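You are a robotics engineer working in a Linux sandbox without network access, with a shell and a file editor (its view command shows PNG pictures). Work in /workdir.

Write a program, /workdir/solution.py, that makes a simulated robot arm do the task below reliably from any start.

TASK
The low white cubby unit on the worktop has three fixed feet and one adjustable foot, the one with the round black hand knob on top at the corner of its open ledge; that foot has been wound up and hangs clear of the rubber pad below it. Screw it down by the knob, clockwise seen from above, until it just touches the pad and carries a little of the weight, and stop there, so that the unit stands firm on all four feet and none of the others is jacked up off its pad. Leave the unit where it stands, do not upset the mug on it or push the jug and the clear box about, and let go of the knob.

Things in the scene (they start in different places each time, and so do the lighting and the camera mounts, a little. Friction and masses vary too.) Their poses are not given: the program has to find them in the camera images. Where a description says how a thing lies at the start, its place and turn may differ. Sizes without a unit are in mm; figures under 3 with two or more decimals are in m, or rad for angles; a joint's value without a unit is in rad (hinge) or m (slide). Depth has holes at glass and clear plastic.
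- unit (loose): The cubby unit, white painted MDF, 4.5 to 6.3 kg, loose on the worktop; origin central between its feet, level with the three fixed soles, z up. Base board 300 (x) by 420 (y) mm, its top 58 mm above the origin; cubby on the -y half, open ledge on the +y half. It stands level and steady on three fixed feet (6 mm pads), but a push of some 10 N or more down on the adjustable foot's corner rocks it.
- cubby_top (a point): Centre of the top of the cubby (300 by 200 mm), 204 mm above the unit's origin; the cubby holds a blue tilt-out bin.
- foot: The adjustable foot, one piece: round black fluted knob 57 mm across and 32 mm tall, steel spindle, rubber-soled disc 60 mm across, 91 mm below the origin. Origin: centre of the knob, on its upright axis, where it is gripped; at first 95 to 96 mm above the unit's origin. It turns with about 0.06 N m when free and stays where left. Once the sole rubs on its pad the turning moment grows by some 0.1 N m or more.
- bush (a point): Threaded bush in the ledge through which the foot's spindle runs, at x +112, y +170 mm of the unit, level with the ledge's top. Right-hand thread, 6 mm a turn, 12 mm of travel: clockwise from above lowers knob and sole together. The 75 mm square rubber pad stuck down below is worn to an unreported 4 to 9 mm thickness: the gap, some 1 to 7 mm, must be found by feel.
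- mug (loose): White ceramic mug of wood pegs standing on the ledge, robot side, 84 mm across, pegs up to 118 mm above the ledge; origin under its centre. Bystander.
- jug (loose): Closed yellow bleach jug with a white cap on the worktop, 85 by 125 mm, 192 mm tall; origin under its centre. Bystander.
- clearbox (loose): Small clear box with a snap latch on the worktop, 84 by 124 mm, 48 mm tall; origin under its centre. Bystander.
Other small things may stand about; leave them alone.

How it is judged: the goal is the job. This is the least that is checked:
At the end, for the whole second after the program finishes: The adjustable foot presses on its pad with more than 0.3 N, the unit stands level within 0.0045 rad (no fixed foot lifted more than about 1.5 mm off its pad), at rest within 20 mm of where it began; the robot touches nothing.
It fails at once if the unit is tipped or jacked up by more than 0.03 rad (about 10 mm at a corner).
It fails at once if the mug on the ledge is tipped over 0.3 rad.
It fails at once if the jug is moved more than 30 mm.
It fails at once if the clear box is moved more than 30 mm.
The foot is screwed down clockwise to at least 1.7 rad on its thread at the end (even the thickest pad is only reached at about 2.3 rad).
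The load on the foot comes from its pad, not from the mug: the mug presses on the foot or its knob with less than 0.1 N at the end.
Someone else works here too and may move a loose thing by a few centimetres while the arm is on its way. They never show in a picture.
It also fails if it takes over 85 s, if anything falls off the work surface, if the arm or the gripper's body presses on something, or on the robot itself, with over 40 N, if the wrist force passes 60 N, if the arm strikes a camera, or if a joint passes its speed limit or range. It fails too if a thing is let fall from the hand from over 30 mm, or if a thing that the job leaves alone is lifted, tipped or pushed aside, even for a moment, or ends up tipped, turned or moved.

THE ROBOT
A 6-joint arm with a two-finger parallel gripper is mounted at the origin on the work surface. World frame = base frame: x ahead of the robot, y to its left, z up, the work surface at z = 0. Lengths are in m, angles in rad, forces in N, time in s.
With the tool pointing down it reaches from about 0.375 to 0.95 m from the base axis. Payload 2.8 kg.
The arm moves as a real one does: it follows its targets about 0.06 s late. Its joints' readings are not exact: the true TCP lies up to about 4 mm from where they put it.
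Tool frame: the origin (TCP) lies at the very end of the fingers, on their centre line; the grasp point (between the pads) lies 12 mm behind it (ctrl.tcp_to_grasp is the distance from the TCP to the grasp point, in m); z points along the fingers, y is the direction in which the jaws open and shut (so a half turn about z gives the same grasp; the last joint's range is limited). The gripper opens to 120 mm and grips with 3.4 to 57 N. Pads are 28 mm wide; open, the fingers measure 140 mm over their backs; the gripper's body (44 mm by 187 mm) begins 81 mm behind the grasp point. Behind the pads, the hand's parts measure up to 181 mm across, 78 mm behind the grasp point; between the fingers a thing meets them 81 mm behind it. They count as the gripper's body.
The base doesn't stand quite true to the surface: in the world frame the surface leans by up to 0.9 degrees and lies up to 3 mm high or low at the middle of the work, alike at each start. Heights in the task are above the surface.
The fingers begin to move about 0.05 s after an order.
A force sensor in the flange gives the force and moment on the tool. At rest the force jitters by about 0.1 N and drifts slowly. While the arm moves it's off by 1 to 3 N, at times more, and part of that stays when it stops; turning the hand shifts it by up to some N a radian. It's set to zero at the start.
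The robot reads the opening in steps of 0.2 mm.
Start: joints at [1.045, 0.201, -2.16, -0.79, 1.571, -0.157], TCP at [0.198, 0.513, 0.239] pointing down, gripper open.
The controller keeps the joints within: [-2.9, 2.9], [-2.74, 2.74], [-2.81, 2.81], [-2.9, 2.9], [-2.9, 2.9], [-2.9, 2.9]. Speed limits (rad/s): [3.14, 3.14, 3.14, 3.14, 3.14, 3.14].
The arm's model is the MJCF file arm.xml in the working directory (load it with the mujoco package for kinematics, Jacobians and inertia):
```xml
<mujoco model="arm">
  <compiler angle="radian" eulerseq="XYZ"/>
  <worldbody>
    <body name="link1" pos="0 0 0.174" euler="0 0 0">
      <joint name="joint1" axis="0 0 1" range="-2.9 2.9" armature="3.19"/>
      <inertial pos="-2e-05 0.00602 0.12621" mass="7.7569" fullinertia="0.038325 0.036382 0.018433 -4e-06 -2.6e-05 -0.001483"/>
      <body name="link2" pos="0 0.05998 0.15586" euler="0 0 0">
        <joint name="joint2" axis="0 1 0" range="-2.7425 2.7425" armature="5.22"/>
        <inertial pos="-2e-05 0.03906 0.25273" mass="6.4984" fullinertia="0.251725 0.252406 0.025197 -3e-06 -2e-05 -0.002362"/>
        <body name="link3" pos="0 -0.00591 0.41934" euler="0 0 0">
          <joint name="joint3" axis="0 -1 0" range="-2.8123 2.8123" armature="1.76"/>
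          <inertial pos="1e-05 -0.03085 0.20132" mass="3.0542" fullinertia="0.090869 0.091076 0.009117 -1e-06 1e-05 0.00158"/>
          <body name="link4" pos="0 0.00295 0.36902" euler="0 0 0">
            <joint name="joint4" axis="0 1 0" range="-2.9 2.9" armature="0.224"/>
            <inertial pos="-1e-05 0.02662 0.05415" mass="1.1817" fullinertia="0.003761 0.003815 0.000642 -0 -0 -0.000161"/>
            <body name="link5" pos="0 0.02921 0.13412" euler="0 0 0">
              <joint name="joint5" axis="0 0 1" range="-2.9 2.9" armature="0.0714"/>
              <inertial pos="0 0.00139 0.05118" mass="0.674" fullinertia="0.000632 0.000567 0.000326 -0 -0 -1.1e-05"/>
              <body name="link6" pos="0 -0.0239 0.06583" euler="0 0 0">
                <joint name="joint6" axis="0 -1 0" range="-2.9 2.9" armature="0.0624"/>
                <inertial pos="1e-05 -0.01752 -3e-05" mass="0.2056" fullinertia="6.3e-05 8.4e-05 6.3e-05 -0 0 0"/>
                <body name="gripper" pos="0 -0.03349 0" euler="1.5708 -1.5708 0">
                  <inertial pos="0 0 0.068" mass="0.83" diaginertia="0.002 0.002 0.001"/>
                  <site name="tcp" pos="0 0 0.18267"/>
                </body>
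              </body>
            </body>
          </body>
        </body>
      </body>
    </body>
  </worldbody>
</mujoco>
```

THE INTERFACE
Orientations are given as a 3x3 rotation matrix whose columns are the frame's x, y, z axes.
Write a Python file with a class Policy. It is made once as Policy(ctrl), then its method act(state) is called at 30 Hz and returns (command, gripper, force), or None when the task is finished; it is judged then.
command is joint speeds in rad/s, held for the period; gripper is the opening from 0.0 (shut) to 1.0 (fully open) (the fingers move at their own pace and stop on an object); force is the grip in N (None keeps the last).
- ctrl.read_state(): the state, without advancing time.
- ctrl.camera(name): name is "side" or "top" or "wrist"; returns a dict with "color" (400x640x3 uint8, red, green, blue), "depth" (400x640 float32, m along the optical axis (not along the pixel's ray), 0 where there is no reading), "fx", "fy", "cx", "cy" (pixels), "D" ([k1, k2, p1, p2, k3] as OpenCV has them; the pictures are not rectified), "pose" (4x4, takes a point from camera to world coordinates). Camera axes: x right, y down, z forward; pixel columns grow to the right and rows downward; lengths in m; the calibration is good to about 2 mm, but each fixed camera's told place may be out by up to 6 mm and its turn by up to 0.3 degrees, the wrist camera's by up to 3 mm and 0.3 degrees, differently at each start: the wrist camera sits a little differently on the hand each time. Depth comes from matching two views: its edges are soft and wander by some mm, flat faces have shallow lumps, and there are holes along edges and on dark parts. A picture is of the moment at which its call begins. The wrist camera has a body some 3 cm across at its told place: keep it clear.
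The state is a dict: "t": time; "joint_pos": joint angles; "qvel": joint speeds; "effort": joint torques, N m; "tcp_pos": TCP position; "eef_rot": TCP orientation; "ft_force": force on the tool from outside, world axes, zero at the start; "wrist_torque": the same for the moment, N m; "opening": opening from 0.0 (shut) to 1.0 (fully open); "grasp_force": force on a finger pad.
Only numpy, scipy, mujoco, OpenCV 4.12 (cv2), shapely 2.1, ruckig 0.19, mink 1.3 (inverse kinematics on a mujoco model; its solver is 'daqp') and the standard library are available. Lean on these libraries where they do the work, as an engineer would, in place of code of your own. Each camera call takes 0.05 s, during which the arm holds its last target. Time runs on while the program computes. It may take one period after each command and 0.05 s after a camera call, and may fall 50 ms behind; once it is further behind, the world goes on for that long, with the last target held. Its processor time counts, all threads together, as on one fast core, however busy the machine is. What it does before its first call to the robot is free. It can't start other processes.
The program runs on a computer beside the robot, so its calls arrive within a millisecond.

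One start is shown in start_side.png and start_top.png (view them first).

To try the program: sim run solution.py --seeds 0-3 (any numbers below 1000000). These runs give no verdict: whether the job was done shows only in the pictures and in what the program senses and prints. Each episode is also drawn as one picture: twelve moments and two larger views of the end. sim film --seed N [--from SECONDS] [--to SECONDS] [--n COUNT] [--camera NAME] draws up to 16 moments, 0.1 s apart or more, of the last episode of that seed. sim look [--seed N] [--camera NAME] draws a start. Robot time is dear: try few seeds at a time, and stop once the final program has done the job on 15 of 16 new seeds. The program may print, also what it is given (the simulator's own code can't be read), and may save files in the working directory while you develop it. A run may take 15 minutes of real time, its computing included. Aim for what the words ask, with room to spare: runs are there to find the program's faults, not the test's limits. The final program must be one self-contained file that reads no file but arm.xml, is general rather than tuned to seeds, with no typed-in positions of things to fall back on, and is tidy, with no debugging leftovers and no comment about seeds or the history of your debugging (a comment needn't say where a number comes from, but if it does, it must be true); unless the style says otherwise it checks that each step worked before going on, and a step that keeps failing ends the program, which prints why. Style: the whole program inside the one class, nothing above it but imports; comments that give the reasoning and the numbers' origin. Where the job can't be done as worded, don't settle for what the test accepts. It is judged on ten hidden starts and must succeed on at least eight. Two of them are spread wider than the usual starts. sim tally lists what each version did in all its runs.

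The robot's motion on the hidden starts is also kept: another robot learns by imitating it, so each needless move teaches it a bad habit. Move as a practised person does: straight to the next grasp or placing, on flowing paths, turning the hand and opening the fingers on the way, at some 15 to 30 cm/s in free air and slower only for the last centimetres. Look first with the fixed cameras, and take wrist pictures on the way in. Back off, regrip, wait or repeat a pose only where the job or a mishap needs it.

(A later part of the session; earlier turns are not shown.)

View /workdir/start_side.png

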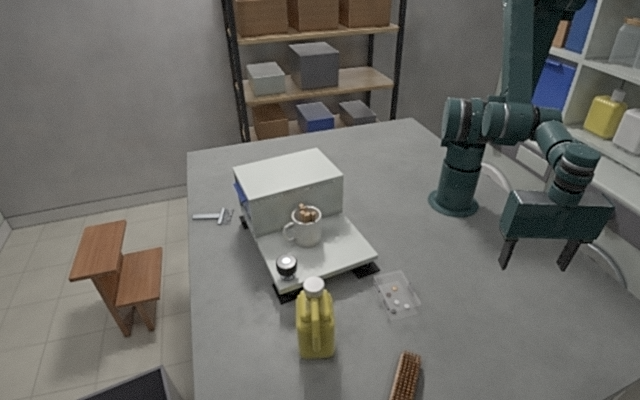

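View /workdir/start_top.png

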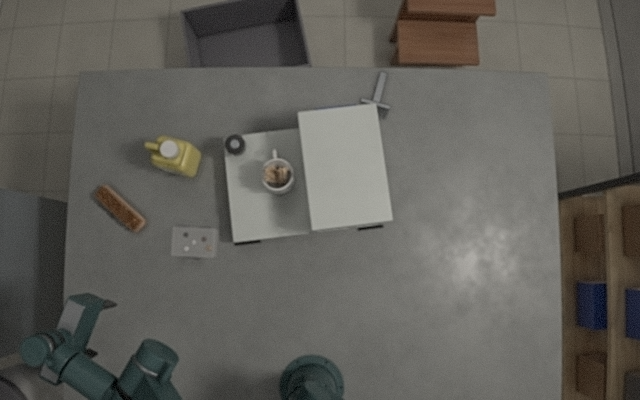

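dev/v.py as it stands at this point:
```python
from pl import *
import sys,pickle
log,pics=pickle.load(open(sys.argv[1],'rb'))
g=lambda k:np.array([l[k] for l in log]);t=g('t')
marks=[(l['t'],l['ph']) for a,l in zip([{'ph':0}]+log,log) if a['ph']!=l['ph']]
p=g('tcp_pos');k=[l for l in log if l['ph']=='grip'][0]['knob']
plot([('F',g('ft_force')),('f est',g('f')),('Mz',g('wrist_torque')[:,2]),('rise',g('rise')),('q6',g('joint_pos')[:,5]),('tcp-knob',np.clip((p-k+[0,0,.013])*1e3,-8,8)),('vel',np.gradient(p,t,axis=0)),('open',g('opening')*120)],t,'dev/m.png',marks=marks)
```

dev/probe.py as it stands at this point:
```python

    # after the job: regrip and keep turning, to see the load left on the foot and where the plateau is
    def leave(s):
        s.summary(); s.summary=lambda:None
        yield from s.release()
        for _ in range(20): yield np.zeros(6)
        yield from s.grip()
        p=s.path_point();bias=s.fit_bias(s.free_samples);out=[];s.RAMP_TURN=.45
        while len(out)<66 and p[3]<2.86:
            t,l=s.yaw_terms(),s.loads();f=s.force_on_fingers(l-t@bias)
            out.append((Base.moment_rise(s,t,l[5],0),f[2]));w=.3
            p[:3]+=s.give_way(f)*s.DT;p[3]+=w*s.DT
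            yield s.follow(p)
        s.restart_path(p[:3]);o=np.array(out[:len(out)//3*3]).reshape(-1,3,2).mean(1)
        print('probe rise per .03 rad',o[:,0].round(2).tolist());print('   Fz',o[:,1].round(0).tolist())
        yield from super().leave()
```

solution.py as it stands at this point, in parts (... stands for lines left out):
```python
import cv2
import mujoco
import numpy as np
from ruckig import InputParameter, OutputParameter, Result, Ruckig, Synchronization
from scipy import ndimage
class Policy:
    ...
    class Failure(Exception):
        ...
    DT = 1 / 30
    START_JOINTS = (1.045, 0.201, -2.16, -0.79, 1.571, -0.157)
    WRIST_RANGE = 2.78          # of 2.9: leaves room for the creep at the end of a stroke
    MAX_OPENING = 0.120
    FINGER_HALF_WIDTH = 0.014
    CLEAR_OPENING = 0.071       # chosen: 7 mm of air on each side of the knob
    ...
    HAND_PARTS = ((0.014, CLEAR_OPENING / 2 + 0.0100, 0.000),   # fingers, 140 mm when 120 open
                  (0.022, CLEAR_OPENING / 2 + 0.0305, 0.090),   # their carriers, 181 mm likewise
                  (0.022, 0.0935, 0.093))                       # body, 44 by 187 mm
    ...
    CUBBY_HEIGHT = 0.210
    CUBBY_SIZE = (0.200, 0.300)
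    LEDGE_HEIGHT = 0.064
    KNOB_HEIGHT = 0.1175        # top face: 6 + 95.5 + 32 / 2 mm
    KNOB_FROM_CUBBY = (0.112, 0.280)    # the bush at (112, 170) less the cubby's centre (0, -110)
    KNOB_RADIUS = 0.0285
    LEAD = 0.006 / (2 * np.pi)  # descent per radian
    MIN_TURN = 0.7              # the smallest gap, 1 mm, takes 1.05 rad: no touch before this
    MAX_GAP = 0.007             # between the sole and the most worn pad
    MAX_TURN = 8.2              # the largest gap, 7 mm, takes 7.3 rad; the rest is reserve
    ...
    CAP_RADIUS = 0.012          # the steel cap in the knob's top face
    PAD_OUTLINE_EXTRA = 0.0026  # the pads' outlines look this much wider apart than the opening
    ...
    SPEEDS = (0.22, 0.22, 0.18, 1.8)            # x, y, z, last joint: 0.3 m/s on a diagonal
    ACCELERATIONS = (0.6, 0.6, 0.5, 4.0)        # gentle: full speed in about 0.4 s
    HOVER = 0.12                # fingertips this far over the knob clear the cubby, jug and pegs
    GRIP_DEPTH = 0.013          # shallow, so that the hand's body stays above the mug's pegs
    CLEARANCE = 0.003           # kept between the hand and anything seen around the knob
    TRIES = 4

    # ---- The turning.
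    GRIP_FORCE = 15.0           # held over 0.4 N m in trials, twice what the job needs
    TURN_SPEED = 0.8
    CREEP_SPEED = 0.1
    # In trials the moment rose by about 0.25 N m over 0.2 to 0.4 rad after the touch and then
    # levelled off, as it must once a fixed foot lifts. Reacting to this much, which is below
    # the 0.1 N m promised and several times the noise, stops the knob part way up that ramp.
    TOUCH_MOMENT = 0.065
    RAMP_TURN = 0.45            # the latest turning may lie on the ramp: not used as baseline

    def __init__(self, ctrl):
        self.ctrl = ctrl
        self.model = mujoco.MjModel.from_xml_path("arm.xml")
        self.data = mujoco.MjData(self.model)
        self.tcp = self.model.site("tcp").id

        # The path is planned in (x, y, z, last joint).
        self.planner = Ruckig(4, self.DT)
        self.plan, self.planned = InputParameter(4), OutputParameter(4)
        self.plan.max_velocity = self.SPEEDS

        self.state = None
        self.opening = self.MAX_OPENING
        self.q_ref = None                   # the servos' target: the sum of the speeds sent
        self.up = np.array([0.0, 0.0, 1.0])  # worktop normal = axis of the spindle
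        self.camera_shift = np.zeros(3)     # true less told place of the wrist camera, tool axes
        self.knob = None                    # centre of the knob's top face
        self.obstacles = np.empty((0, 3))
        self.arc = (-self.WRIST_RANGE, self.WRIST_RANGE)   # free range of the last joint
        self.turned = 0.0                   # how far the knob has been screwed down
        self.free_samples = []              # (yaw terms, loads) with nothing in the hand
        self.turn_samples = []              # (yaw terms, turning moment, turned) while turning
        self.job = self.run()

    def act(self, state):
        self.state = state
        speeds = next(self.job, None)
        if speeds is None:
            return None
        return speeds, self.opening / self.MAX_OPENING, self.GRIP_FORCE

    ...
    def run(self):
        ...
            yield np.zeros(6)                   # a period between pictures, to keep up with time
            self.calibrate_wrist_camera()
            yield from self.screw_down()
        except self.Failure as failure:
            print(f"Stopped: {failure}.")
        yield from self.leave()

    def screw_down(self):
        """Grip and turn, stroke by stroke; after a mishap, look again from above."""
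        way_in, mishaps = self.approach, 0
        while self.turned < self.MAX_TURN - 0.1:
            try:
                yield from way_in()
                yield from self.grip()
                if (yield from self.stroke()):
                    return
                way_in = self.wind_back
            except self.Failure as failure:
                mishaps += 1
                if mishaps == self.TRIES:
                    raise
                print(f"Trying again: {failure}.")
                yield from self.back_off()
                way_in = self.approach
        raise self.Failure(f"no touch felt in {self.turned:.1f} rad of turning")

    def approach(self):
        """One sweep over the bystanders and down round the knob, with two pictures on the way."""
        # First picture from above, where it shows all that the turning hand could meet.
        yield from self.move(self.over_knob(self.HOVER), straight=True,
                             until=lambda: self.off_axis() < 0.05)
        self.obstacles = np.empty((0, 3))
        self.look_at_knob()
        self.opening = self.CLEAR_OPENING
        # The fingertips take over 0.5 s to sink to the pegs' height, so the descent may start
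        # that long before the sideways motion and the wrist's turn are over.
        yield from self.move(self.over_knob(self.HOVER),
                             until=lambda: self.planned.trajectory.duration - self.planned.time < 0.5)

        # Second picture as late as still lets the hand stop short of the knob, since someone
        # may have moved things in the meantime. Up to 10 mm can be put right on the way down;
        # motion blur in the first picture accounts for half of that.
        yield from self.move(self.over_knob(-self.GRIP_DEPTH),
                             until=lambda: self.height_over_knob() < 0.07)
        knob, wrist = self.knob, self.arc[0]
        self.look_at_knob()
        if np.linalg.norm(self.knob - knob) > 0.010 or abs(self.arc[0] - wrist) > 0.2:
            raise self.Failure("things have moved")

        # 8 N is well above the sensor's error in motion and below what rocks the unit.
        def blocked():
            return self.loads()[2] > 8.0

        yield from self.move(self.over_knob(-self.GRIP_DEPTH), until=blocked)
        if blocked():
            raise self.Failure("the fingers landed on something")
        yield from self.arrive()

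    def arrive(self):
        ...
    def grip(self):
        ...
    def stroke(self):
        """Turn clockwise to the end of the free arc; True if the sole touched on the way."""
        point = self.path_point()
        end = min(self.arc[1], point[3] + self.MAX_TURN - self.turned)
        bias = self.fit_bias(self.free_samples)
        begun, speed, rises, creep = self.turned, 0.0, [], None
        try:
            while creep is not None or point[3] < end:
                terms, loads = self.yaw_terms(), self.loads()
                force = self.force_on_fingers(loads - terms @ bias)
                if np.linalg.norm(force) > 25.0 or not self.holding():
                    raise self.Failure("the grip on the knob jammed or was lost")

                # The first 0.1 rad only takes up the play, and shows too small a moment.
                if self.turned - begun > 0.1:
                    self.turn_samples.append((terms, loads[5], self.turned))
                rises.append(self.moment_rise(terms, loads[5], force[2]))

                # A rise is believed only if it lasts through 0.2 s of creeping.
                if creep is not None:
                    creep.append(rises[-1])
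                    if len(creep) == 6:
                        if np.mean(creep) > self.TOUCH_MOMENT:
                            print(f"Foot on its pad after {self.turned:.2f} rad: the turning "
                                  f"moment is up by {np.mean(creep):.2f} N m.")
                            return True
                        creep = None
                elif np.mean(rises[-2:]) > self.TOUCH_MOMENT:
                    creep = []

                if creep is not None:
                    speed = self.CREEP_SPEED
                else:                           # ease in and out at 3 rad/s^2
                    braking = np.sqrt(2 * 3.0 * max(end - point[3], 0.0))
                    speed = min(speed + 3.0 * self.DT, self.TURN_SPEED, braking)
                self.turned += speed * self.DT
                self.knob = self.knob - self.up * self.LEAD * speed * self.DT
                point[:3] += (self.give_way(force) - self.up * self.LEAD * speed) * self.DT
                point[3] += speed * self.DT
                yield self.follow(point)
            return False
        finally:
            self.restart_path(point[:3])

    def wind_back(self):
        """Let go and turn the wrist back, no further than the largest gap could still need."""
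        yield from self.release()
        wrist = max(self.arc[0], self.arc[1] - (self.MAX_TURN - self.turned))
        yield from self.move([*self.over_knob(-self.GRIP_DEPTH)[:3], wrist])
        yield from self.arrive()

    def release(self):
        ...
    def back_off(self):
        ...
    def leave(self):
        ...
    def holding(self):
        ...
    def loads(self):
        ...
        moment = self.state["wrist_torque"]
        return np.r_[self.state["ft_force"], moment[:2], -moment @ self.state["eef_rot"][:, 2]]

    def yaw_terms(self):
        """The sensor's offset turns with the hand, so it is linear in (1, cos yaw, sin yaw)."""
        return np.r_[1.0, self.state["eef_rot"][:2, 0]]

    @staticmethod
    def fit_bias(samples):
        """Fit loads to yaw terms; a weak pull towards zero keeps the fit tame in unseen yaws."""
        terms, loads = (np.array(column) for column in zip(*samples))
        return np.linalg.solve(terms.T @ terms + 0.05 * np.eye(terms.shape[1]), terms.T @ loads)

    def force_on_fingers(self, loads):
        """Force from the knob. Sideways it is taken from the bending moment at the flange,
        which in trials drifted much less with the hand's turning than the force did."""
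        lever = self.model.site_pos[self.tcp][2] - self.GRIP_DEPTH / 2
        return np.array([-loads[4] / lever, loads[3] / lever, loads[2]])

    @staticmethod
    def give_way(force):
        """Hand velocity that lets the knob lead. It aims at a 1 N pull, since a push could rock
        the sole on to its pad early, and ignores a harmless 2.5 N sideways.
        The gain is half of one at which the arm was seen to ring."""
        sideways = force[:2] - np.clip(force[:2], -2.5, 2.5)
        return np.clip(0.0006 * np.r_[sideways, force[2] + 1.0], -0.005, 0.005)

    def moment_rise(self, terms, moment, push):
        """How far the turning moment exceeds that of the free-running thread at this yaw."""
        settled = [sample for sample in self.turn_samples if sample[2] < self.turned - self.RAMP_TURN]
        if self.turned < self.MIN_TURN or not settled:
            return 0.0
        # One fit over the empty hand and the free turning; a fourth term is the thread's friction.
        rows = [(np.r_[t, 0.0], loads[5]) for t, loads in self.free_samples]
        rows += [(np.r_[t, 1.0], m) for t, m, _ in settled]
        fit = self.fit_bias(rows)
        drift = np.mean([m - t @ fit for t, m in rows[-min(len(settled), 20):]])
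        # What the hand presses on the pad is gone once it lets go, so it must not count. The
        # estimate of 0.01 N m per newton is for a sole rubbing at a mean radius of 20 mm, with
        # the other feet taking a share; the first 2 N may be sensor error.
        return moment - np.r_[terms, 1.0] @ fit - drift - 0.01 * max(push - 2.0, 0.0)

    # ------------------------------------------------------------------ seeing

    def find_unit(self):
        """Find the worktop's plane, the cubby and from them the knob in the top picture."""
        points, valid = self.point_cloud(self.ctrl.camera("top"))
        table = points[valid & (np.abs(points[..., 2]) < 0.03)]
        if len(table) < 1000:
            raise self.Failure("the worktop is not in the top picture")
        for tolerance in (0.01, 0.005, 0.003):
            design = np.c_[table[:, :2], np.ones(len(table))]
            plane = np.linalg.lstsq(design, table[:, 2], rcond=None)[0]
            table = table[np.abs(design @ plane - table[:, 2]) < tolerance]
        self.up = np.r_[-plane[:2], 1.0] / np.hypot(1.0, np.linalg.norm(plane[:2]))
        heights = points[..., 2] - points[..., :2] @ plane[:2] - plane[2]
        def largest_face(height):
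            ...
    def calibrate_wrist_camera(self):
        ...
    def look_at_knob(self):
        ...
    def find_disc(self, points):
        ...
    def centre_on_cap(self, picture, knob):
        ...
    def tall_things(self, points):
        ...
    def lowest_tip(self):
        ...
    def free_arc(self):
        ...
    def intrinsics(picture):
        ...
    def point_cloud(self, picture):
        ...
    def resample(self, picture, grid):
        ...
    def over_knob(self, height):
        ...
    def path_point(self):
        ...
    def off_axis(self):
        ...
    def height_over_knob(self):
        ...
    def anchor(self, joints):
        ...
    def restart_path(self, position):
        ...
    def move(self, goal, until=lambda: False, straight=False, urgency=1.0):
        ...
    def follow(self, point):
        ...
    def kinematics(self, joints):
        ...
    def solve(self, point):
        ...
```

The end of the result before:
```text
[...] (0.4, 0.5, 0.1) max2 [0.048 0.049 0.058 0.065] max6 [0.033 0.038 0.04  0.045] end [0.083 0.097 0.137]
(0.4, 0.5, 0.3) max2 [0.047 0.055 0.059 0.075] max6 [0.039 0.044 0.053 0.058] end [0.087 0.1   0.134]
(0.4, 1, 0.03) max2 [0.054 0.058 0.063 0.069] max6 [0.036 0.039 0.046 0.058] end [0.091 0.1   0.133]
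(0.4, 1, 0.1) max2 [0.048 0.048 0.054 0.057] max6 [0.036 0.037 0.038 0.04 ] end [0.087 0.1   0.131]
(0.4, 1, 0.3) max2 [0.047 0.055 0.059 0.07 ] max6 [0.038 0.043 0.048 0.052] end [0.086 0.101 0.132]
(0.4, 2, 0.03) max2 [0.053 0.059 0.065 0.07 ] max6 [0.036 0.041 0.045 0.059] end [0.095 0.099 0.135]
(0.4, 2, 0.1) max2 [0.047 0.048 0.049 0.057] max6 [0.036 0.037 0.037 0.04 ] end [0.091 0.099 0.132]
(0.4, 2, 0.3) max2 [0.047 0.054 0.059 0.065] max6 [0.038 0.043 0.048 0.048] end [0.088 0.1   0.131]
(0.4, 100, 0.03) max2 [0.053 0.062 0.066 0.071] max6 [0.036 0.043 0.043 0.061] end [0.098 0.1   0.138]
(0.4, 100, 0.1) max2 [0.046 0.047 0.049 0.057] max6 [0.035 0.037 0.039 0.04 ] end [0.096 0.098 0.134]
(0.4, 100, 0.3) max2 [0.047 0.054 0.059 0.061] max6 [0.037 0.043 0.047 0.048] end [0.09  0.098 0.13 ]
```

```bash
cd /workdir; python - <<'E'
s=open('solution.py').read()
def rep(a,b):
    global s
    assert s.count(a)==1,(s.count(a),a)
    s=s.replace(a,b)
def between(a,b,new):
    global s
    i=s.index(a);j=s.index(b,i);s=s[:i]+new+s[j:]
between("    # In trials the moment rose","    def __init__",'''    # After the touch the moment was measured to rise by about 0.25 N m over 0.2 to 0.5 rad and
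    # then level off, as it must once a fixed foot lifts. The knob is to stop part way up.
    SLOW_RISE = 0.06            # start creeping: above the sensor's wander, measured at 0.045
    TOUCH_RISE = 0.08           # stop: still below the 0.1 N m that the description promises
    RAMP_TURN = 0.3             # the latest turning may lie on the ramp: not used as baseline
    LOADED_MOMENT = 0.13        # whole moment on the knob: the free 0.06 N m and a clear rise

''')
between("    def screw_down","    def approach",'''    def screw_down(self):
        """Grip and turn, stroke by stroke; after a mishap, look again from above."""
        way_in, mishaps, doubts = self.approach, 0, 0
        while self.turned < self.MAX_TURN - 0.1 and doubts < self.TRIES:
            try:
                yield from way_in()
                yield from self.grip()
                held_moment = yield from self.stroke()
                yield from self.release()
                if held_moment is not None:
                    if (yield from self.carries_weight(held_moment)):
                        return
                    doubts += 1
                room = self.arc[1] - self.path_point()[3]
                way_in = self.arrive if room > 0.3 else self.wind_back
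            except self.Failure as failure:
                mishaps += 1
                if mishaps == self.TRIES:
                    raise
                print(f"Trying again: {failure}.")
                yield from self.back_off()
                way_in = self.approach
        raise self.Failure(f"no sure touch felt in {self.turned:.1f} rad of turning")

''')
rep('''        """Turn clockwise to the end of the free arc; True if the sole touched on the way."""''',
'''        """Turn clockwise until the sole touches, and return the moment then read; None if the
        free arc ends first."""''')
rep("begun, speed, rises, creep = self.turned, 0.0, [], None","begun, speed, last_rise, creep = self.turned, 0.0, 0.0, None")
between("                rises.append(","                if creep is not None:\n                    speed",'''                # What the hand presses on the pad is gone once it lets go, so it must not count.
                # 0.01 N m per newton is an estimate for a sole rubbing at a mean radius of 20 mm
                # with the other feet taking a share; the first 2 N may be sensor error.
                moment = loads[5] - 0.01 * max(force[2] - 2.0, 0.0)
                rise = self.moment_rise(terms, moment)

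                # A rise is believed only if it lasts through 0.2 s of creeping.
                if creep is not None:
                    creep.append((rise, moment))
                    if len(creep) == 6:
                        mean_rise, mean_moment = np.mean(creep, axis=0)
                        if mean_rise > self.TOUCH_RISE:
                            return mean_moment
                        creep = None
                elif (rise + last_rise) / 2 > self.SLOW_RISE:
                    creep = []
                last_rise = rise

''')
rep("            return False\n        finally","            return None\n        finally")
between("    def wind_back","        wrist = max(",'''    def carries_weight(self, held_moment):
        """Check the touch by how far the moment fell on letting go. That step is the knob's
        whole resistance, whatever the sensor's offset has done during the stroke."""
        readings = []
        for _ in range(5):
            yield np.zeros(6)
            readings.append(self.loads()[5])
        moment = held_moment - np.mean(readings)
        loaded = moment > self.LOADED_MOMENT
        print(f"After {self.turned:.2f} rad the knob takes {moment:.2f} N m: "
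              + ("the foot carries weight." if loaded else "too little, turning on."))
        return loaded

    def wind_back(self):
        """Turn the open hand back, no further than the largest gap could still need."""
''')
between("    @staticmethod\n    def fit_bias","    def force_on_fingers",'''    @staticmethod
    def fit_to_yaw(samples):
        """Fit readings to yaw terms. A weak pull of the sine and cosine parts towards zero keeps
        the fit tame while only a short arc has been seen."""
        terms, readings = (np.array(column) for column in zip(*samples))
        return np.linalg.solve(terms.T @ terms + np.diag([0.0, 0.1, 0.1]), terms.T @ readings)

''')
rep("self.fit_bias(self.free_samples)","self.fit_to_yaw(self.free_samples)")
between("    def moment_rise","    # ------------------------------------------------------------------ seeing",'''    def moment_rise(self, terms, moment):
        """How far the moment exceeds that of the free-running thread at this yaw. The baseline
        comes from the turning so far alone, as readings taken while the arm travels differ."""
        free = [(t, m) for t, m, turned in self.turn_samples if turned < self.turned - self.RAMP_TURN]
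        if self.turned < self.MIN_TURN or not free:
            return 0.0
        return moment - terms @ self.fit_to_yaw(free)

''')
rep("""The sensor's offset turns with the hand, so it is linear in (1, cos yaw, sin yaw).""","""The sensor's offset turns with the hand: close to linear in (1, cos yaw, sin yaw).""")
rep("""which in trials drifted much less with the hand's turning than the force did.""","""which drifts much less with the hand's turning than the force reading does.""")
rep("# held over 0.4 N m in trials, twice what the job needs","# measured to hold 0.4 N m, twice what the job needs")
open('solution.py','w').write(s)
p=open('dev/probe.py').read().replace('fit_bias','fit_to_yaw').replace("l[5],0)","l[5])").replace(";s.RAMP_TURN=.45","");open('dev/probe.py','w').write(p)
E
cat > dev/inj3.py <<'E'

    def moment_rise(s,*a):
        r=super().moment_rise(*a)
        return r+(.12 if 1.0<s.turned<1.1 and not getattr(s,'seen',0) else 0)
    def carries_weight(s,m):
        s.seen=1
        return (yield from super().carries_weight(m))
E
python dev/mk.py dev/inj3.py; sim run dev/logged.py --seeds 107-107 | grep -v drawn; python dev/v.py $(ls -t data/r_*|head -1)
```

View /workdir/dev/m.png

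```text
seed 107: ran (11.8 s)
  peaks (forces smoothed over 0.04 s; joint_speed as a share of its limit): {'wrist_N': 7.34, 'joint_speed': 0.3}
  printed:
    look t=3.03 d [3.5 5.5 0.6] arc [-2.78  2.78] near 89 tall 1000 cpu 0.032
    look t=3.78 d [-0.2 -0.3  0.5] arc [-2.78  2.78] near 89 tall 1000 cpu 0.038
    After 2.97 rad the knob takes 0.18 N m: the foot carries weight.
    shift [-0.3 -1.2 -1.1] dts [0.083, 0.083, 0.083, 0.083]
    Fz -5.4..2.9 lat 4.9 endFz -0.3 | free rise sd 0.000 max 0.000 | end rise 0.000
    knob in tool [0.48 0.02] axis-seen [0.22 0.23] tcp-knob at grip [  0.6  -0.1 -12.3] descent err -0.12
    /workdir/data/r_37717_16156.pkl
1 run
```

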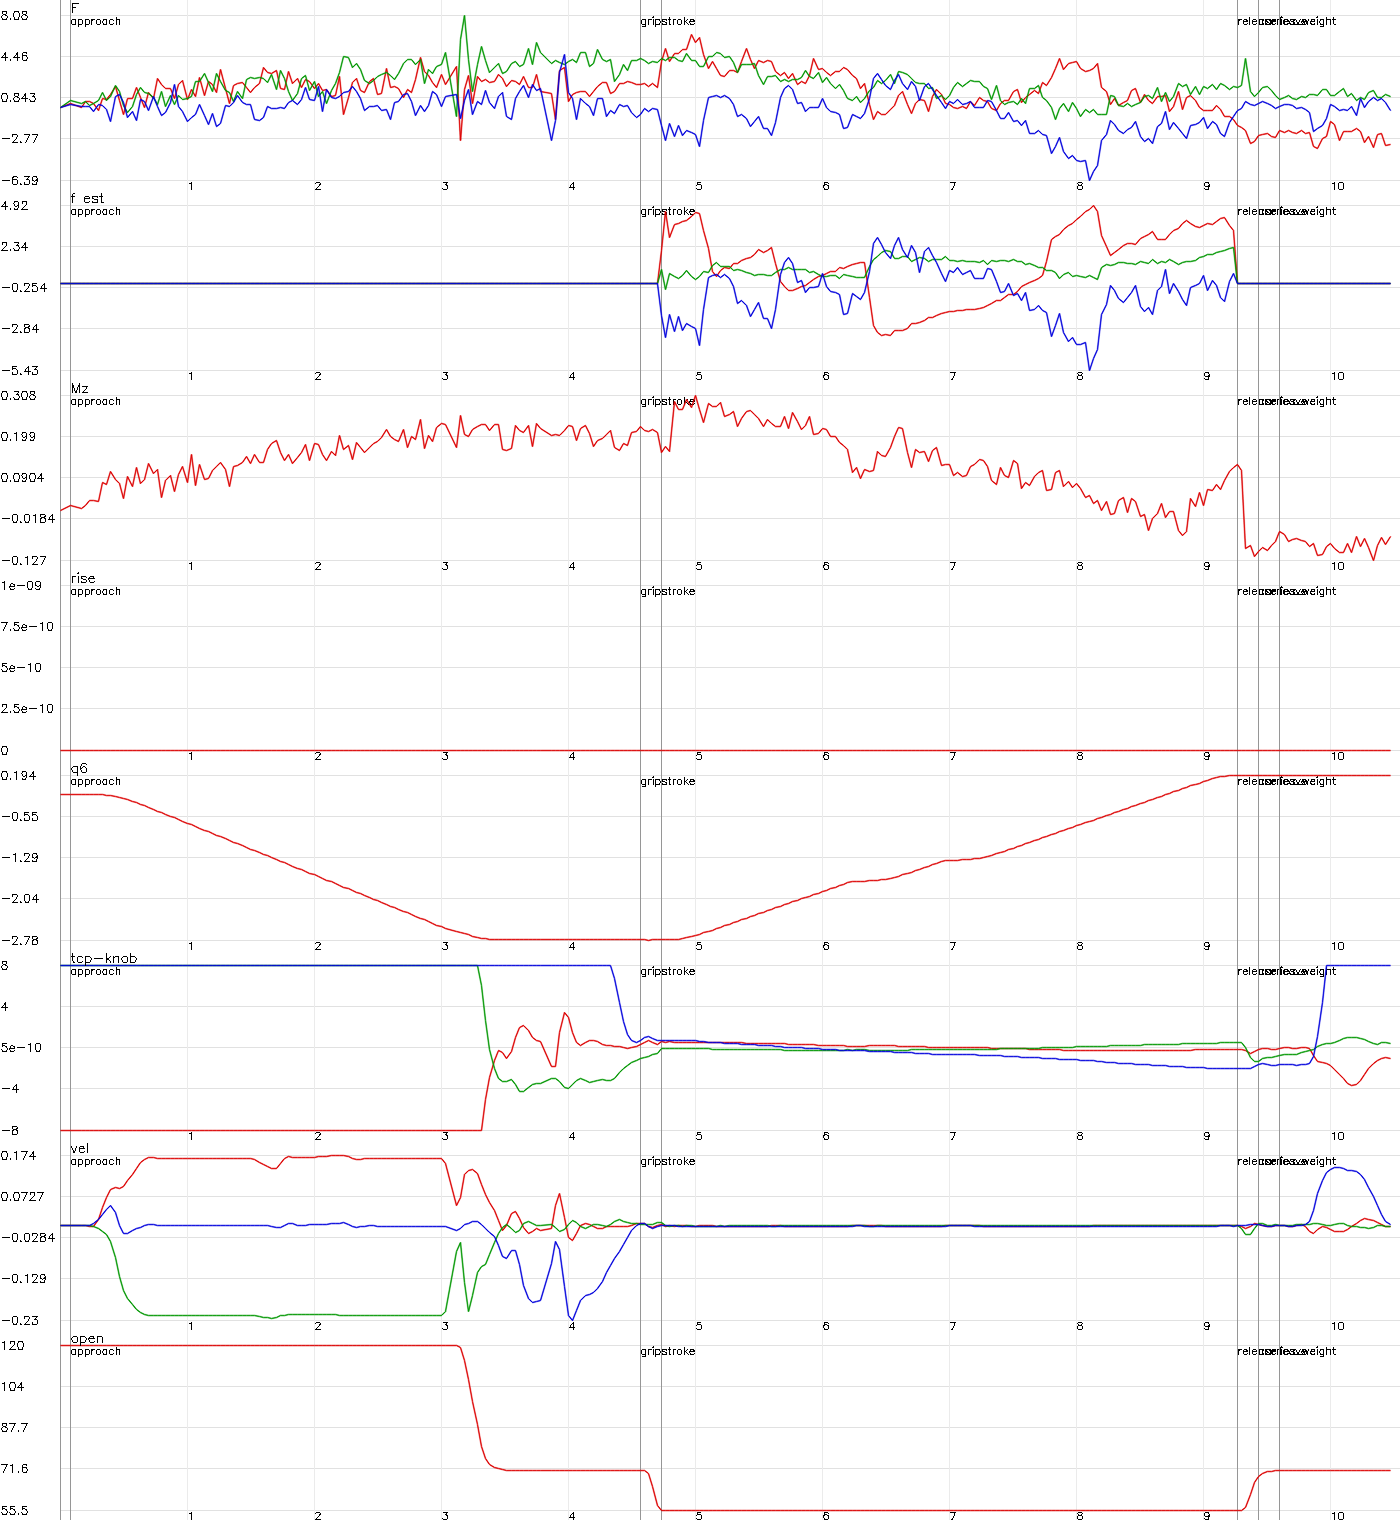

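```bash
cd /workdir; python - <<'E'
s=open('solution.py').read()
def rep(a,b):
    global s
    assert s.count(a)==1,(s.count(a),a)
    s=s.replace(a,b)
rep("TOUCH_RISE = 0.08 ","TOUCH_RISE = 0.09 ")
rep("# start creeping: above the sensor's wander, measured at 0.045","# start creeping: the sensor's wander seldom reaches this")
rep("through 0.2 s of creeping","through eight periods of creeping")
rep("len(creep) == 6","len(creep) == 8")
rep("LOADED_MOMENT = 0.13 ","LOADED_MOMENT = 0.14 ")
open('solution.py','w').write(s)
E
sed -i 's/(.12 if 1.0<s.turned<1.1/(.25 if 1.0<s.turned<1.2/' dev/inj3.py; python dev/mk.py dev/inj3.py; sim run dev/logged.py --seeds 104-104 | grep -E "seed|After|Stop|Try|Trace|Error"; sim run solution.py --seeds 200-207 | grep -v drawn
```

```text
seed 104: ran (11.9 s)
    After 1.05 rad the knob takes 0.04 N m: too little, turning on.
    After 3.23 rad the knob takes 0.23 N m: the foot carries weight.
seed 104 drawn, picture: /workdir/pics/film_50_104.png
seed 200: ran (13.1 s)
  peaks (forces smoothed over 0.04 s; joint_speed as a share of its limit): {'wrist_N': 6.43, 'joint_speed': 0.43}
  printed:
    After 5.05 rad the knob takes 0.21 N m: the foot carries weight.
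seed 201: ran (9.63 s)
  peaks (forces smoothed over 0.04 s; joint_speed as a share of its limit): {'wrist_N': 4.57, 'joint_speed': 0.39}
  printed:
    After 2.20 rad the knob takes 0.25 N m: the foot carries weight.
seed 202: ran (9.9 s)
  peaks (forces smoothed over 0.04 s; joint_speed as a share of its limit): {'wrist_N': 4.77, 'joint_speed': 0.41}
  printed:
    After 2.49 rad the knob takes 0.18 N m: the foot carries weight.
seed 203: ran (10.47 s)
  peaks (forces smoothed over 0.04 s; joint_speed as a share of its limit): {'wrist_N': 5.77, 'joint_speed': 0.35}
  printed:
    After 2.71 rad the knob takes 0.17 N m: the foot carries weight.
seed 204: ran (10.93 s)
  peaks (forces smoothed over 0.04 s; joint_speed as a share of its limit): {'wrist_N': 4.27, 'joint_speed': 0.38}
  printed:
    After 3.08 rad the knob takes 0.19 N m: the foot carries weight.
seed 205: ran (9.23 s)
  peaks (forces smoothed over 0.04 s; joint_speed as a share of its limit): {'wrist_N': 4.33, 'joint_speed': 0.35}
  printed:
    After 1.77 rad the knob takes 0.18 N m: the foot carries weight.
seed 206: ran (10.47 s)
  peaks (forces smoothed over 0.04 s; joint_speed as a share of its limit): {'wrist_N': 5.45, 'joint_speed': 0.29}
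  printed:
    After 2.36 rad the knob takes 0.24 N m: the foot carries weight.
seed 207: ran (8.97 s)
  peaks (forces smoothed over 0.04 s; joint_speed as a share of its limit): {'wrist_N': 4.65, 'joint_speed': 0.47}
  printed:
    After 1.99 rad the knob takes 0.20 N m: the foot carries weight.
8 run
```

```bash
cd /workdir; sim run solution.py --seeds 208-215 | grep -v drawn; sim tally | tail -1; python - <<'E'
import cv2,glob,numpy as np
ims=[]
for s in range(200,216):
    im=cv2.imread(sorted(glob.glob(f'pics/film_*_{s}.png'))[-1]);im=cv2.resize(im[675:],(600,225));cv2.putText(im,str(s),(5,40),0,.7,(0,0,255),2);ims.append(im)
cv2.imwrite('dev/w.png',np.vstack([np.hstack(ims[i:i+2]) for i in range(0,16,2)]))
E
```

View /workdir/dev/w.png

```text
seed 208: ran (16.53 s)
  peaks (forces smoothed over 0.04 s; joint_speed as a share of its limit): {'wrist_N': 5.07, 'joint_speed': 0.57}
  printed:
    After 5.89 rad the knob takes 0.19 N m: the foot carries weight.
seed 209: ran (13.03 s)
  peaks (forces smoothed over 0.04 s; joint_speed as a share of its limit): {'wrist_N': 4.84, 'joint_speed': 0.37}
  printed:
    After 4.79 rad the knob takes 0.20 N m: the foot carries weight.
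seed 210: ran (12.1 s)
  peaks (forces smoothed over 0.04 s; joint_speed as a share of its limit): {'wrist_N': 5.04, 'joint_speed': 0.34}
  printed:
    After 3.83 rad the knob takes 0.18 N m: the foot carries weight.
seed 211: ran (10.83 s)
  peaks (forces smoothed over 0.04 s; joint_speed as a share of its limit): {'wrist_N': 5.97, 'joint_speed': 0.51}
  printed:
    After 3.43 rad the knob takes 0.19 N m: the foot carries weight.
seed 212: ran (10.47 s)
  peaks (forces smoothed over 0.04 s; joint_speed as a share of its limit): {'wrist_N': 4.58, 'joint_speed': 0.42}
  printed:
    After 2.95 rad the knob takes 0.23 N m: the foot carries weight.
seed 213: ran (17.0 s)
  peaks (forces smoothed over 0.04 s; joint_speed as a share of its limit): {'wrist_N': 4.47, 'joint_speed': 0.57}
  printed:
    After 6.11 rad the knob takes 0.23 N m: the foot carries weight.
seed 214: ran (10.53 s)
  peaks (forces smoothed over 0.04 s; joint_speed as a share of its limit): {'wrist_N': 4.7, 'joint_speed': 0.42}
  printed:
    After 3.05 rad the knob takes 0.16 N m: the foot carries weight.
seed 215: ran (13.4 s)
  peaks (forces smoothed over 0.04 s; joint_speed as a share of its limit): {'wrist_N': 5.79, 'joint_speed': 0.39}
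  printed:
    After 5.24 rad the knob takes 0.18 N m: the foot carries weight.
8 run
version 15, solution.py as it stands: 16 runs, on seeds 200-215; peak wrist force 6 N, highest fall 0 mm, largest shift of a thing to be left alone 0 mm
```

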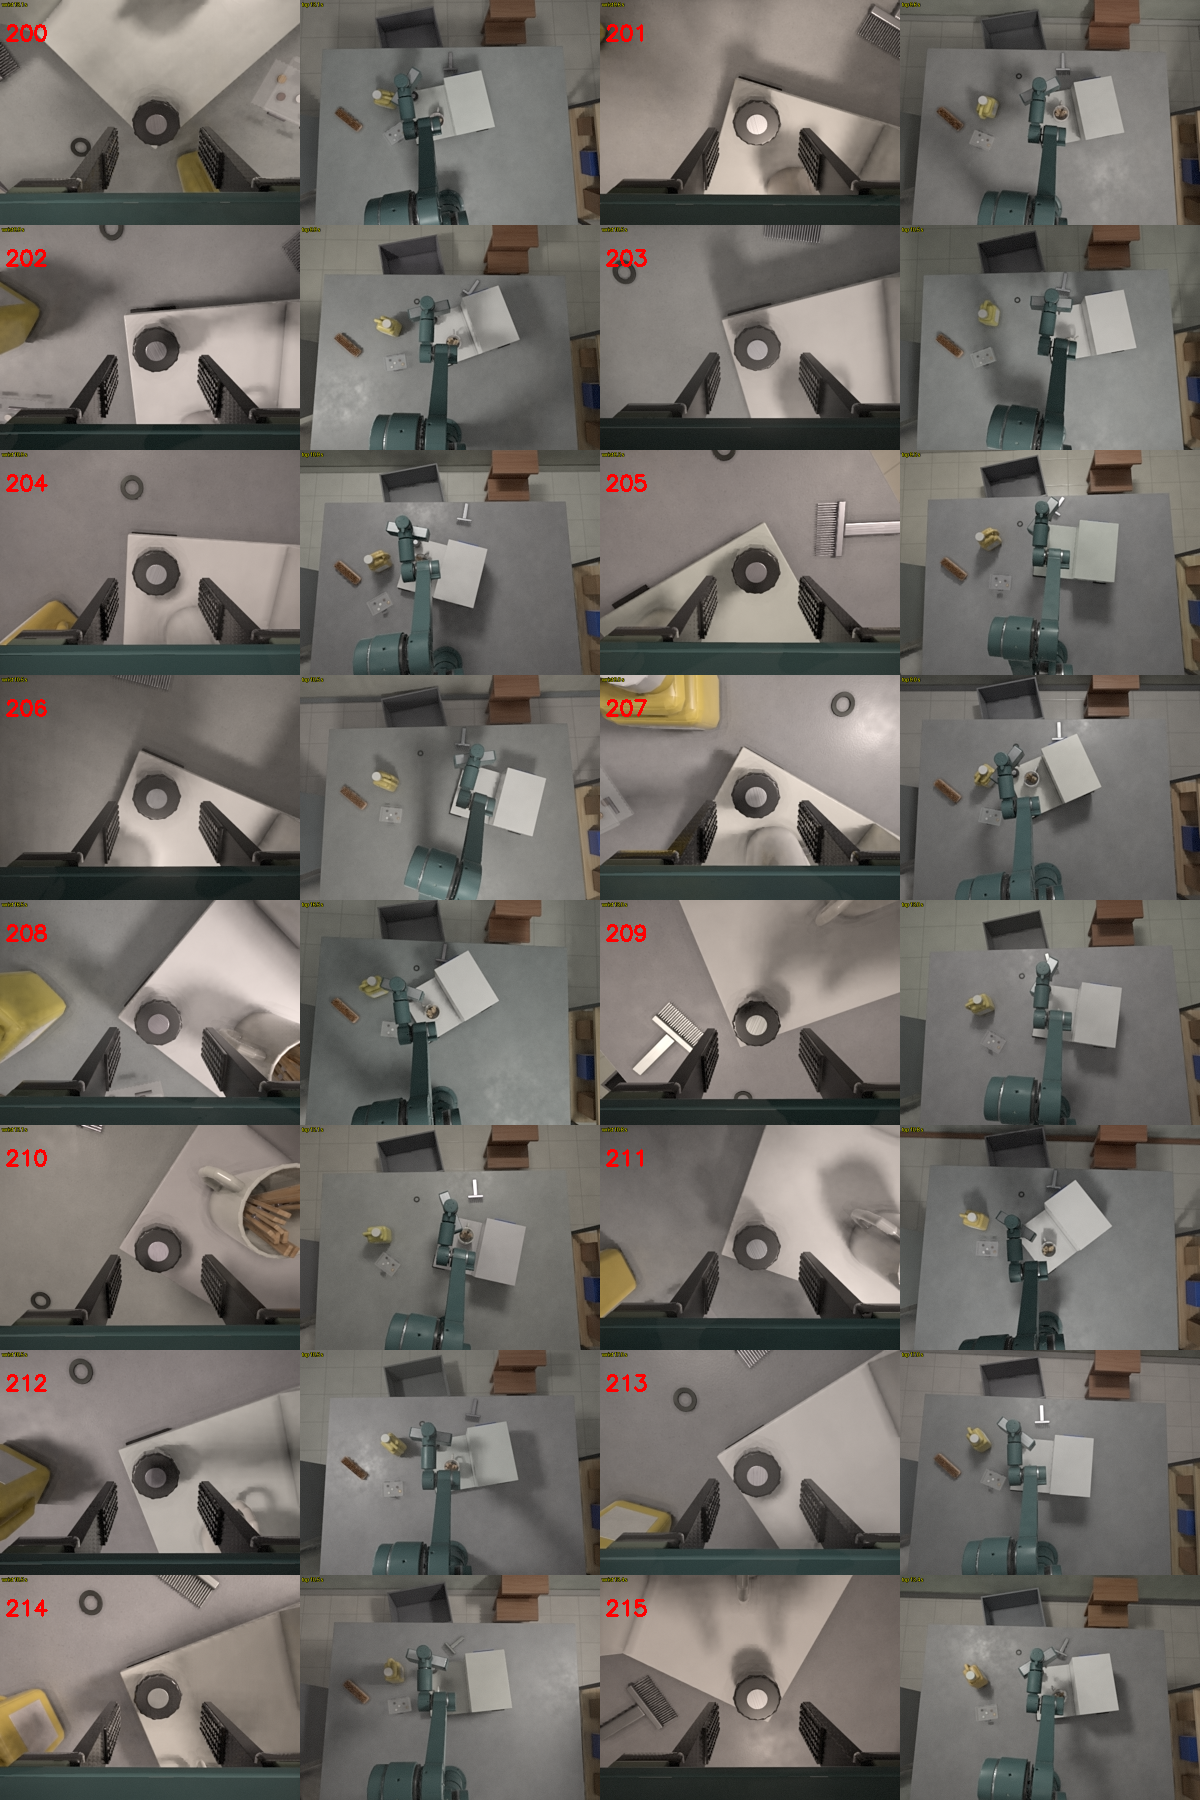

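```bash
cd /workdir; python dev/mk.py dev/probe.py; for s in 214 201; do sim run dev/logged.py --seeds $s-$s | grep -E "ran|After|probe|  Fz \["; done; sed -n 52,66p solution.py; grep -n -i "seed\|debug" solution.py; sim tally | grep "as it stands"
```

```text
seed 214: ran (13.73 s)
    After 3.05 rad the knob takes 0.16 N m: the foot carries weight.
    probe rise per .03 rad [-0.06, 0.01, 0.03, 0.1, 0.14, 0.18, 0.22, 0.25, 0.28, 0.3, 0.31, 0.3, 0.3, 0.3, 0.3, 0.3, 0.3, 0.29, 0.29, 0.28, 0.29, 0.29]
       Fz [-2.0, -3.0, -3.0, 1.0, 1.0, 1.0, 1.0, 1.0, 1.0, 0.0, 1.0, -0.0, -1.0, -1.0, -1.0, -1.0, -1.0, -1.0, -2.0, -1.0, -1.0, -2.0]
seed 201: ran (12.83 s)
    After 2.20 rad the knob takes 0.25 N m: the foot carries weight.
    probe rise per .03 rad [0.09, 0.25, 0.3, 0.33, 0.33, 0.33, 0.33, 0.32, 0.24, 0.23, 0.22, 0.22, 0.22, 0.21, 0.21, 0.23, 0.2, 0.21, 0.21, 0.21, 0.22, 0.24]
       Fz [3.0, 4.0, 4.0, 3.0, 3.0, 3.0, 3.0, 3.0, -4.0, -5.0, -4.0, -4.0, -4.0, -4.0, -5.0, -4.0, -4.0, -4.0, -4.0, -4.0, -3.0, -3.0]
    GRIP_DEPTH = 0.013          # shallow, so that the hand's body stays above the mug's pegs
    CLEARANCE = 0.003           # kept between the hand and anything seen around the knob
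    TRIES = 4

    # ---- The turning.
    GRIP_FORCE = 15.0           # measured to hold 0.4 N m, twice what the job needs
    TURN_SPEED = 0.8
    CREEP_SPEED = 0.1
    # After the touch the moment was measured to rise by about 0.25 N m over 0.2 to 0.5 rad and
    # then level off, as it must once a fixed foot lifts. The knob is to stop part way up.
    SLOW_RISE = 0.06            # start creeping: the sensor's wander seldom reaches this
    TOUCH_RISE = 0.09           # stop: still below the 0.1 N m that the description promises
    RAMP_TURN = 0.3             # the latest turning may lie on the ramp: not used as baseline
    LOADED_MOMENT = 0.14        # whole moment on the knob: the free 0.06 N m and a clear rise

version 15, solution.py as it stands: 16 runs, on seeds 200-215; peak wrist force 6 N, highest fall 0 mm, largest shift of a thing to be left alone 0 mm
```

```bash
cd /workdir; cat > dev/h.py <<'E'
import pickle,glob,os,numpy as np,sys
np.set_printoptions(precision=2,suppress=True,linewidth=150)
f=sorted(glob.glob('data/r_*'),key=os.path.getmtime)[-2]
log,_=pickle.load(open(f,'rb'));e=max(i for i,l in enumerate(log) if l['ph']=='stroke')
for l in log[e-22:e+75]:
    print(l['ph'][:7].ljust(7),'q6 %.3f'%l['joint_pos'][5],'Mz %.3f'%(-l['wrist_torque']@l['eef_rot'][:,2]),'rise %.3f'%l['rise'],l['f'],((l['tcp_pos']-log[e]['tcp_pos'])*1e3),'%.1f'%(l['opening']*120))
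E
python dev/h.py
```

```text
stroke  q6 -0.201 Mz 0.042 rise 0.008 [-1.32  2.33 -1.75] [-0.05 -0.51  0.37] 55.5
stroke  q6 -0.174 Mz 0.036 rise 0.003 [-1.35  2.5  -1.35] [-0.05 -0.48  0.34] 55.5
stroke  q6 -0.147 Mz 0.027 rise -0.006 [-1.24  2.63 -0.65] [-0.05 -0.46  0.32] 55.5
stroke  q6 -0.121 Mz 0.036 rise 0.004 [-1.37  2.59 -0.63] [-0.06 -0.43  0.29] 55.5
stroke  q6 -0.094 Mz 0.037 rise 0.005 [-1.29  2.74 -0.85] [-0.06 -0.4   0.27] 55.5
stroke  q6 -0.067 Mz 0.031 rise 0.000 [-1.12  2.7   0.79] [-0.06 -0.37  0.24] 55.5
stroke  q6 -0.041 Mz 0.030 rise 0.001 [-0.92  2.87 -0.53] [-0.07 -0.34  0.22] 55.5
stroke  q6 -0.014 Mz 0.035 rise 0.005 [-0.8   2.91 -0.73] [-0.07 -0.32  0.2 ] 55.5
stroke  q6 0.013 Mz 0.041 rise 0.013 [-0.45  2.9  -0.95] [-0.08 -0.29  0.18] 55.5
stroke  q6 0.039 Mz 0.029 rise 0.002 [-0.35  3.11 -0.75] [-0.08 -0.26  0.15] 55.5
stroke  q6 0.066 Mz 0.032 rise 0.006 [-0.09  3.17 -1.43] [-0.08 -0.23  0.13] 55.5
stroke  q6 0.093 Mz 0.016 rise -0.009 [-0.46  3.43 -1.13] [-0.07 -0.2   0.11] 55.5
stroke  q6 0.119 Mz 0.030 rise 0.006 [-0.6   3.35 -1.83] [-0.06 -0.17  0.08] 55.5
stroke  q6 0.146 Mz 0.043 rise 0.020 [-0.9   3.46 -1.52] [-0.04 -0.15  0.07] 55.5
stroke  q6 0.172 Mz 0.074 rise 0.053 [-1.01  3.62 -1.89] [-0.04 -0.12  0.04] 55.5
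stroke  q6 0.199 Mz 0.092 rise 0.072 [-1.11  3.83 -1.08] [-0.03 -0.09  0.03] 55.5
stroke  q6 0.224 Mz 0.089 rise 0.071 [-1.32  3.87 -0.9 ] [-0.02 -0.06  0.02] 55.5
stroke  q6 0.238 Mz 0.117 rise 0.098 [-1.52  3.84 -0.46] [-0.01 -0.05  0.01] 55.5
stroke  q6 0.245 Mz 0.120 rise 0.102 [-1.65  3.97 -0.64] [-0.01 -0.04  0.01] 55.5
stroke  q6 0.250 Mz 0.118 rise 0.101 [-1.76  4.06 -0.06] [-0.01 -0.03  0.  ] 55.5
stroke  q6 0.255 Mz 0.119 rise 0.101 [-1.78  3.66 -0.34] [-0.01 -0.02  0.  ] 55.5
stroke  q6 0.258 Mz 0.133 rise 0.116 [-1.63  3.17 -0.64] [-0.   -0.    0.01] 55.5
stroke  q6 0.262 Mz 0.125 rise 0.107 [-1.91  3.18 -0.45] [0. 0. 0.] 55.5
release q6 0.266 Mz 0.135 rise 0.118 [0. 0. 0.] [ 0.01 -0.   -0.  ] 55.5
release q6 0.269 Mz 0.147 rise 0.000 [0. 0. 0.] [0.01 0.   0.  ] 55.5
release q6 0.272 Mz -0.042 rise 0.000 [0. 0. 0.] [ 0.16 -0.44  0.08] 56.7
release q6 0.273 Mz -0.054 rise 0.000 [0. 0. 0.] [ 0.97 -1.23  0.7 ] 61.7
release q6 0.273 Mz -0.050 rise 0.000 [0. 0. 0.] [ 1.47 -1.59  1.3 ] 66.4
carries q6 0.273 Mz -0.041 rise 0.000 [0. 0. 0.] [ 1.45 -1.29  1.28] 68.6
carries q6 0.273 Mz -0.036 rise 0.000 [0. 0. 0.] [ 0.96 -1.05  0.8 ] 69.9
carries q6 0.273 Mz -0.045 rise 0.000 [0. 0. 0.] [ 0.51 -1.24  0.43] 70.4
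carries q6 0.273 Mz -0.034 rise 0.000 [0. 0. 0.] [ 0.52 -1.44  0.45] 70.7
carries q6 0.273 Mz -0.028 rise 0.000 [0. 0. 0.] [ 0.65 -1.36  0.63] 70.9
leave   q6 0.273 Mz -0.035 rise 0.000 [0. 0. 0.] [ 0.66 -1.19  0.68] 70.9
leave   q6 0.273 Mz -0.043 rise 0.000 [0. 0. 0.] [ 0.55 -1.2   0.56] 70.9
leave   q6 0.273 Mz -0.053 rise 0.000 [0. 0. 0.] [ 0.48 -1.35  0.44] 70.9
leave   q6 0.273 Mz -0.038 rise 0.000 [0. 0. 0.] [ 0.52 -1.38  0.48] 71.1
leave   q6 0.273 Mz -0.043 rise 0.000 [0. 0. 0.] [ 0.6  -1.23  0.6 ] 71.1
leave   q6 0.273 Mz -0.050 rise 0.000 [0. 0. 0.] [ 0.62 -0.95  0.64] 71.1
leave   q6 0.273 Mz -0.037 rise 0.000 [0. 0. 0.] [ 0.56 -0.95  0.55] 71.1
leave   q6 0.273 Mz -0.040 rise 0.000 [0. 0. 0.] [ 0.49 -0.98  0.47] 71.1
leave   q6 0.273 Mz -0.043 rise 0.000 [0. 0. 0.] [ 0.51 -0.88  0.5 ] 71.1
leave   q6 0.273 Mz -0.053 rise 0.000 [0. 0. 0.] [ 0.57 -0.75  0.58] 71.1
leave   q6 0.273 Mz -0.052 rise 0.000 [0. 0. 0.] [ 0.59 -0.71  0.61] 71.1
leave   q6 0.273 Mz -0.054 rise 0.000 [0. 0. 0.] [ 0.56 -0.74  0.55] 71.1
leave   q6 0.273 Mz -0.055 rise 0.000 [0. 0. 0.] [ 0.5  -0.72  0.49] 71.1
leave   q6 0.273 Mz -0.041 rise 0.000 [0. 0. 0.] [ 0.51 -0.64  0.51] 71.1
leave   q6 0.273 Mz -0.046 rise 0.000 [0. 0. 0.] [ 0.56 -0.59  0.57] 71.1
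leave   q6 0.273 Mz -0.044 rise 0.000 [0. 0. 0.] [ 0.58 -0.6   0.59] 71.1
leave   q6 0.273 Mz -0.048 rise 0.000 [0. 0. 0.] [ 0.55 -0.61  0.55] 71.1
leave   q6 0.273 Mz -0.043 rise 0.000 [0. 0. 0.] [ 0.41 -0.59  0.47] 71.1
leave   q6 0.273 Mz -0.048 rise 0.000 [0. 0. 0.] [ 0.13 -0.56  0.29] 71.1
leave   q6 0.273 Mz -0.051 rise 0.000 [0. 0. 0.] [-0.04 -0.53  0.11] 71.1
grip    q6 0.273 Mz -0.049 rise 0.000 [0. 0. 0.] [-0.11 -0.56  0.06] 71.1
grip    q6 0.273 Mz -0.051 rise 0.000 [0. 0. 0.] [-0.06 -0.57  0.14] 71.1
grip    q6 0.273 Mz -0.049 rise 0.000 [0. 0. 0.] [ 0.01 -0.53  0.21] 69.9
grip    q6 0.273 Mz -0.043 rise 0.000 [0. 0. 0.] [-0.02 -0.51  0.18] 64.8
grip    q6 0.273 Mz -0.053 rise 0.000 [0. 0. 0.] [-0.09 -0.51  0.11] 57.5
leave   q6 0.273 Mz -0.093 rise 0.000 [ 1.27  0.78 -0.75] [-0.01 -0.05  0.07] 55.5
leave   q6 0.273 Mz -0.057 rise 0.000 [ 3.65  0.75 -3.38] [-0.05 -0.05  0.11] 55.5
leave   q6 0.278 Mz 0.030 rise 0.000 [ 2.15  1.04 -2.35] [-0.02 -0.05  0.08] 55.5
leave   q6 0.287 Mz 0.014 rise 0.000 [ 3.31  0.92 -3.7 ] [-0.04 -0.04  0.09] 55.5
leave   q6 0.297 Mz 0.028 rise 0.000 [ 3.01  0.84 -3.62] [-0.03 -0.03  0.08] 55.5
leave   q6 0.306 Mz 0.022 rise 0.000 [ 3.14  1.2  -3.13] [-0.03 -0.02  0.08] 55.5
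leave   q6 0.316 Mz 0.037 rise 0.000 [ 3.26  1.19 -2.67] [-0.03 -0.01  0.07] 55.5
leave   q6 0.326 Mz 0.048 rise 0.000 [ 3.38  0.9  -3.29] [-0.03  0.    0.07] 55.5
leave   q6 0.336 Mz 0.063 rise 0.000 [ 3.27  1.11 -2.97] [-0.03  0.01  0.07] 55.5
leave   q6 0.346 Mz 0.082 rise 0.000 [ 1.48  1.05 -0.07] [0.   0.02 0.05] 55.5
leave   q6 0.356 Mz 0.115 rise 0.000 [0.58 0.8  1.27] [0.02 0.02 0.04] 55.5
leave   q6 0.366 Mz 0.140 rise 0.000 [0.14 0.84 1.91] [0.03 0.03 0.03] 55.5
leave   q6 0.376 Mz 0.145 rise 0.000 [0.17 1.01 1.26] [0.03 0.04 0.03] 55.5
leave   q6 0.386 Mz 0.153 rise 0.000 [0.38 0.89 0.74] [0.03 0.05 0.03] 55.5
leave   q6 0.396 Mz 0.166 rise 0.000 [0.54 0.97 0.9 ] [0.03 0.06 0.03] 55.5
leave   q6 0.406 Mz 0.173 rise 0.000 [0.45 1.06 1.34] [0.04 0.06 0.03] 55.5
leave   q6 0.416 Mz 0.192 rise 0.000 [0.55 1.03 1.13] [0.04 0.08 0.03] 55.5
leave   q6 0.426 Mz 0.207 rise 0.000 [0.54 1.12 1.35] [0.04 0.08 0.03] 55.5
leave   q6 0.436 Mz 0.215 rise 0.000 [0.6  1.05 1.62] [0.04 0.09 0.03] 55.5
leave   q6 0.446 Mz 0.237 rise 0.000 [0.84 1.05 1.64] [0.04 0.1  0.03] 55.5
leave   q6 0.456 Mz 0.239 rise 0.000 [0.97 1.01 1.04] [0.05 0.11 0.03] 55.5
leave   q6 0.466 Mz 0.253 rise 0.000 [0.9  1.01 0.99] [0.05 0.12 0.04] 55.5
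leave   q6 0.476 Mz 0.249 rise 0.000 [0.96 1.02 0.73] [0.05 0.13 0.03] 55.5
leave   q6 0.486 Mz 0.267 rise 0.000 [1.04 1.13 1.18] [0.05 0.14 0.04] 55.5
leave   q6 0.496 Mz 0.275 rise 0.000 [1.11 1.21 1.35] [0.06 0.14 0.03] 55.5
leave   q6 0.506 Mz 0.292 rise 0.000 [1.24 1.15 0.44] [0.06 0.15 0.04] 55.5
leave   q6 0.516 Mz 0.298 rise 0.000 [1.33 1.16 0.28] [0.06 0.16 0.03] 55.5
leave   q6 0.526 Mz 0.305 rise 0.000 [1.32 1.19 0.36] [0.07 0.17 0.04] 55.5
leave   q6 0.536 Mz 0.312 rise 0.000 [1.43 1.18 0.58] [0.07 0.18 0.04] 55.5
leave   q6 0.546 Mz 0.305 rise 0.000 [1.58 1.27 0.44] [0.07 0.18 0.04] 55.5
leave   q6 0.556 Mz 0.320 rise 0.000 [1.62 1.29 1.1 ] [0.07 0.19 0.04] 55.5
leave   q6 0.566 Mz 0.311 rise 0.000 [1.74 1.2  0.65] [0.08 0.2  0.03] 55.5
leave   q6 0.576 Mz 0.307 rise 0.000 [1.79 1.26 0.05] [0.08 0.2  0.04] 55.5
leave   q6 0.586 Mz 0.312 rise 0.000 [1.87 1.17 0.24] [0.08 0.21 0.04] 55.5
leave   q6 0.597 Mz 0.309 rise 0.000 [ 1.93  1.3  -0.39] [0.09 0.21 0.04] 55.5
leave   q6 0.607 Mz 0.303 rise 0.000 [ 2.05  1.33 -0.06] [0.09 0.22 0.04] 55.5
leave   q6 0.617 Mz 0.304 rise 0.000 [ 2.07  1.18 -0.4 ] [0.09 0.23 0.04] 55.5
leave   q6 0.627 Mz 0.303 rise 0.000 [ 2.25  1.31 -1.04] [0.1  0.23 0.04] 55.5
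leave   q6 0.637 Mz 0.302 rise 0.000 [ 2.25  1.33 -1.06] [0.1  0.24 0.04] 55.5
```

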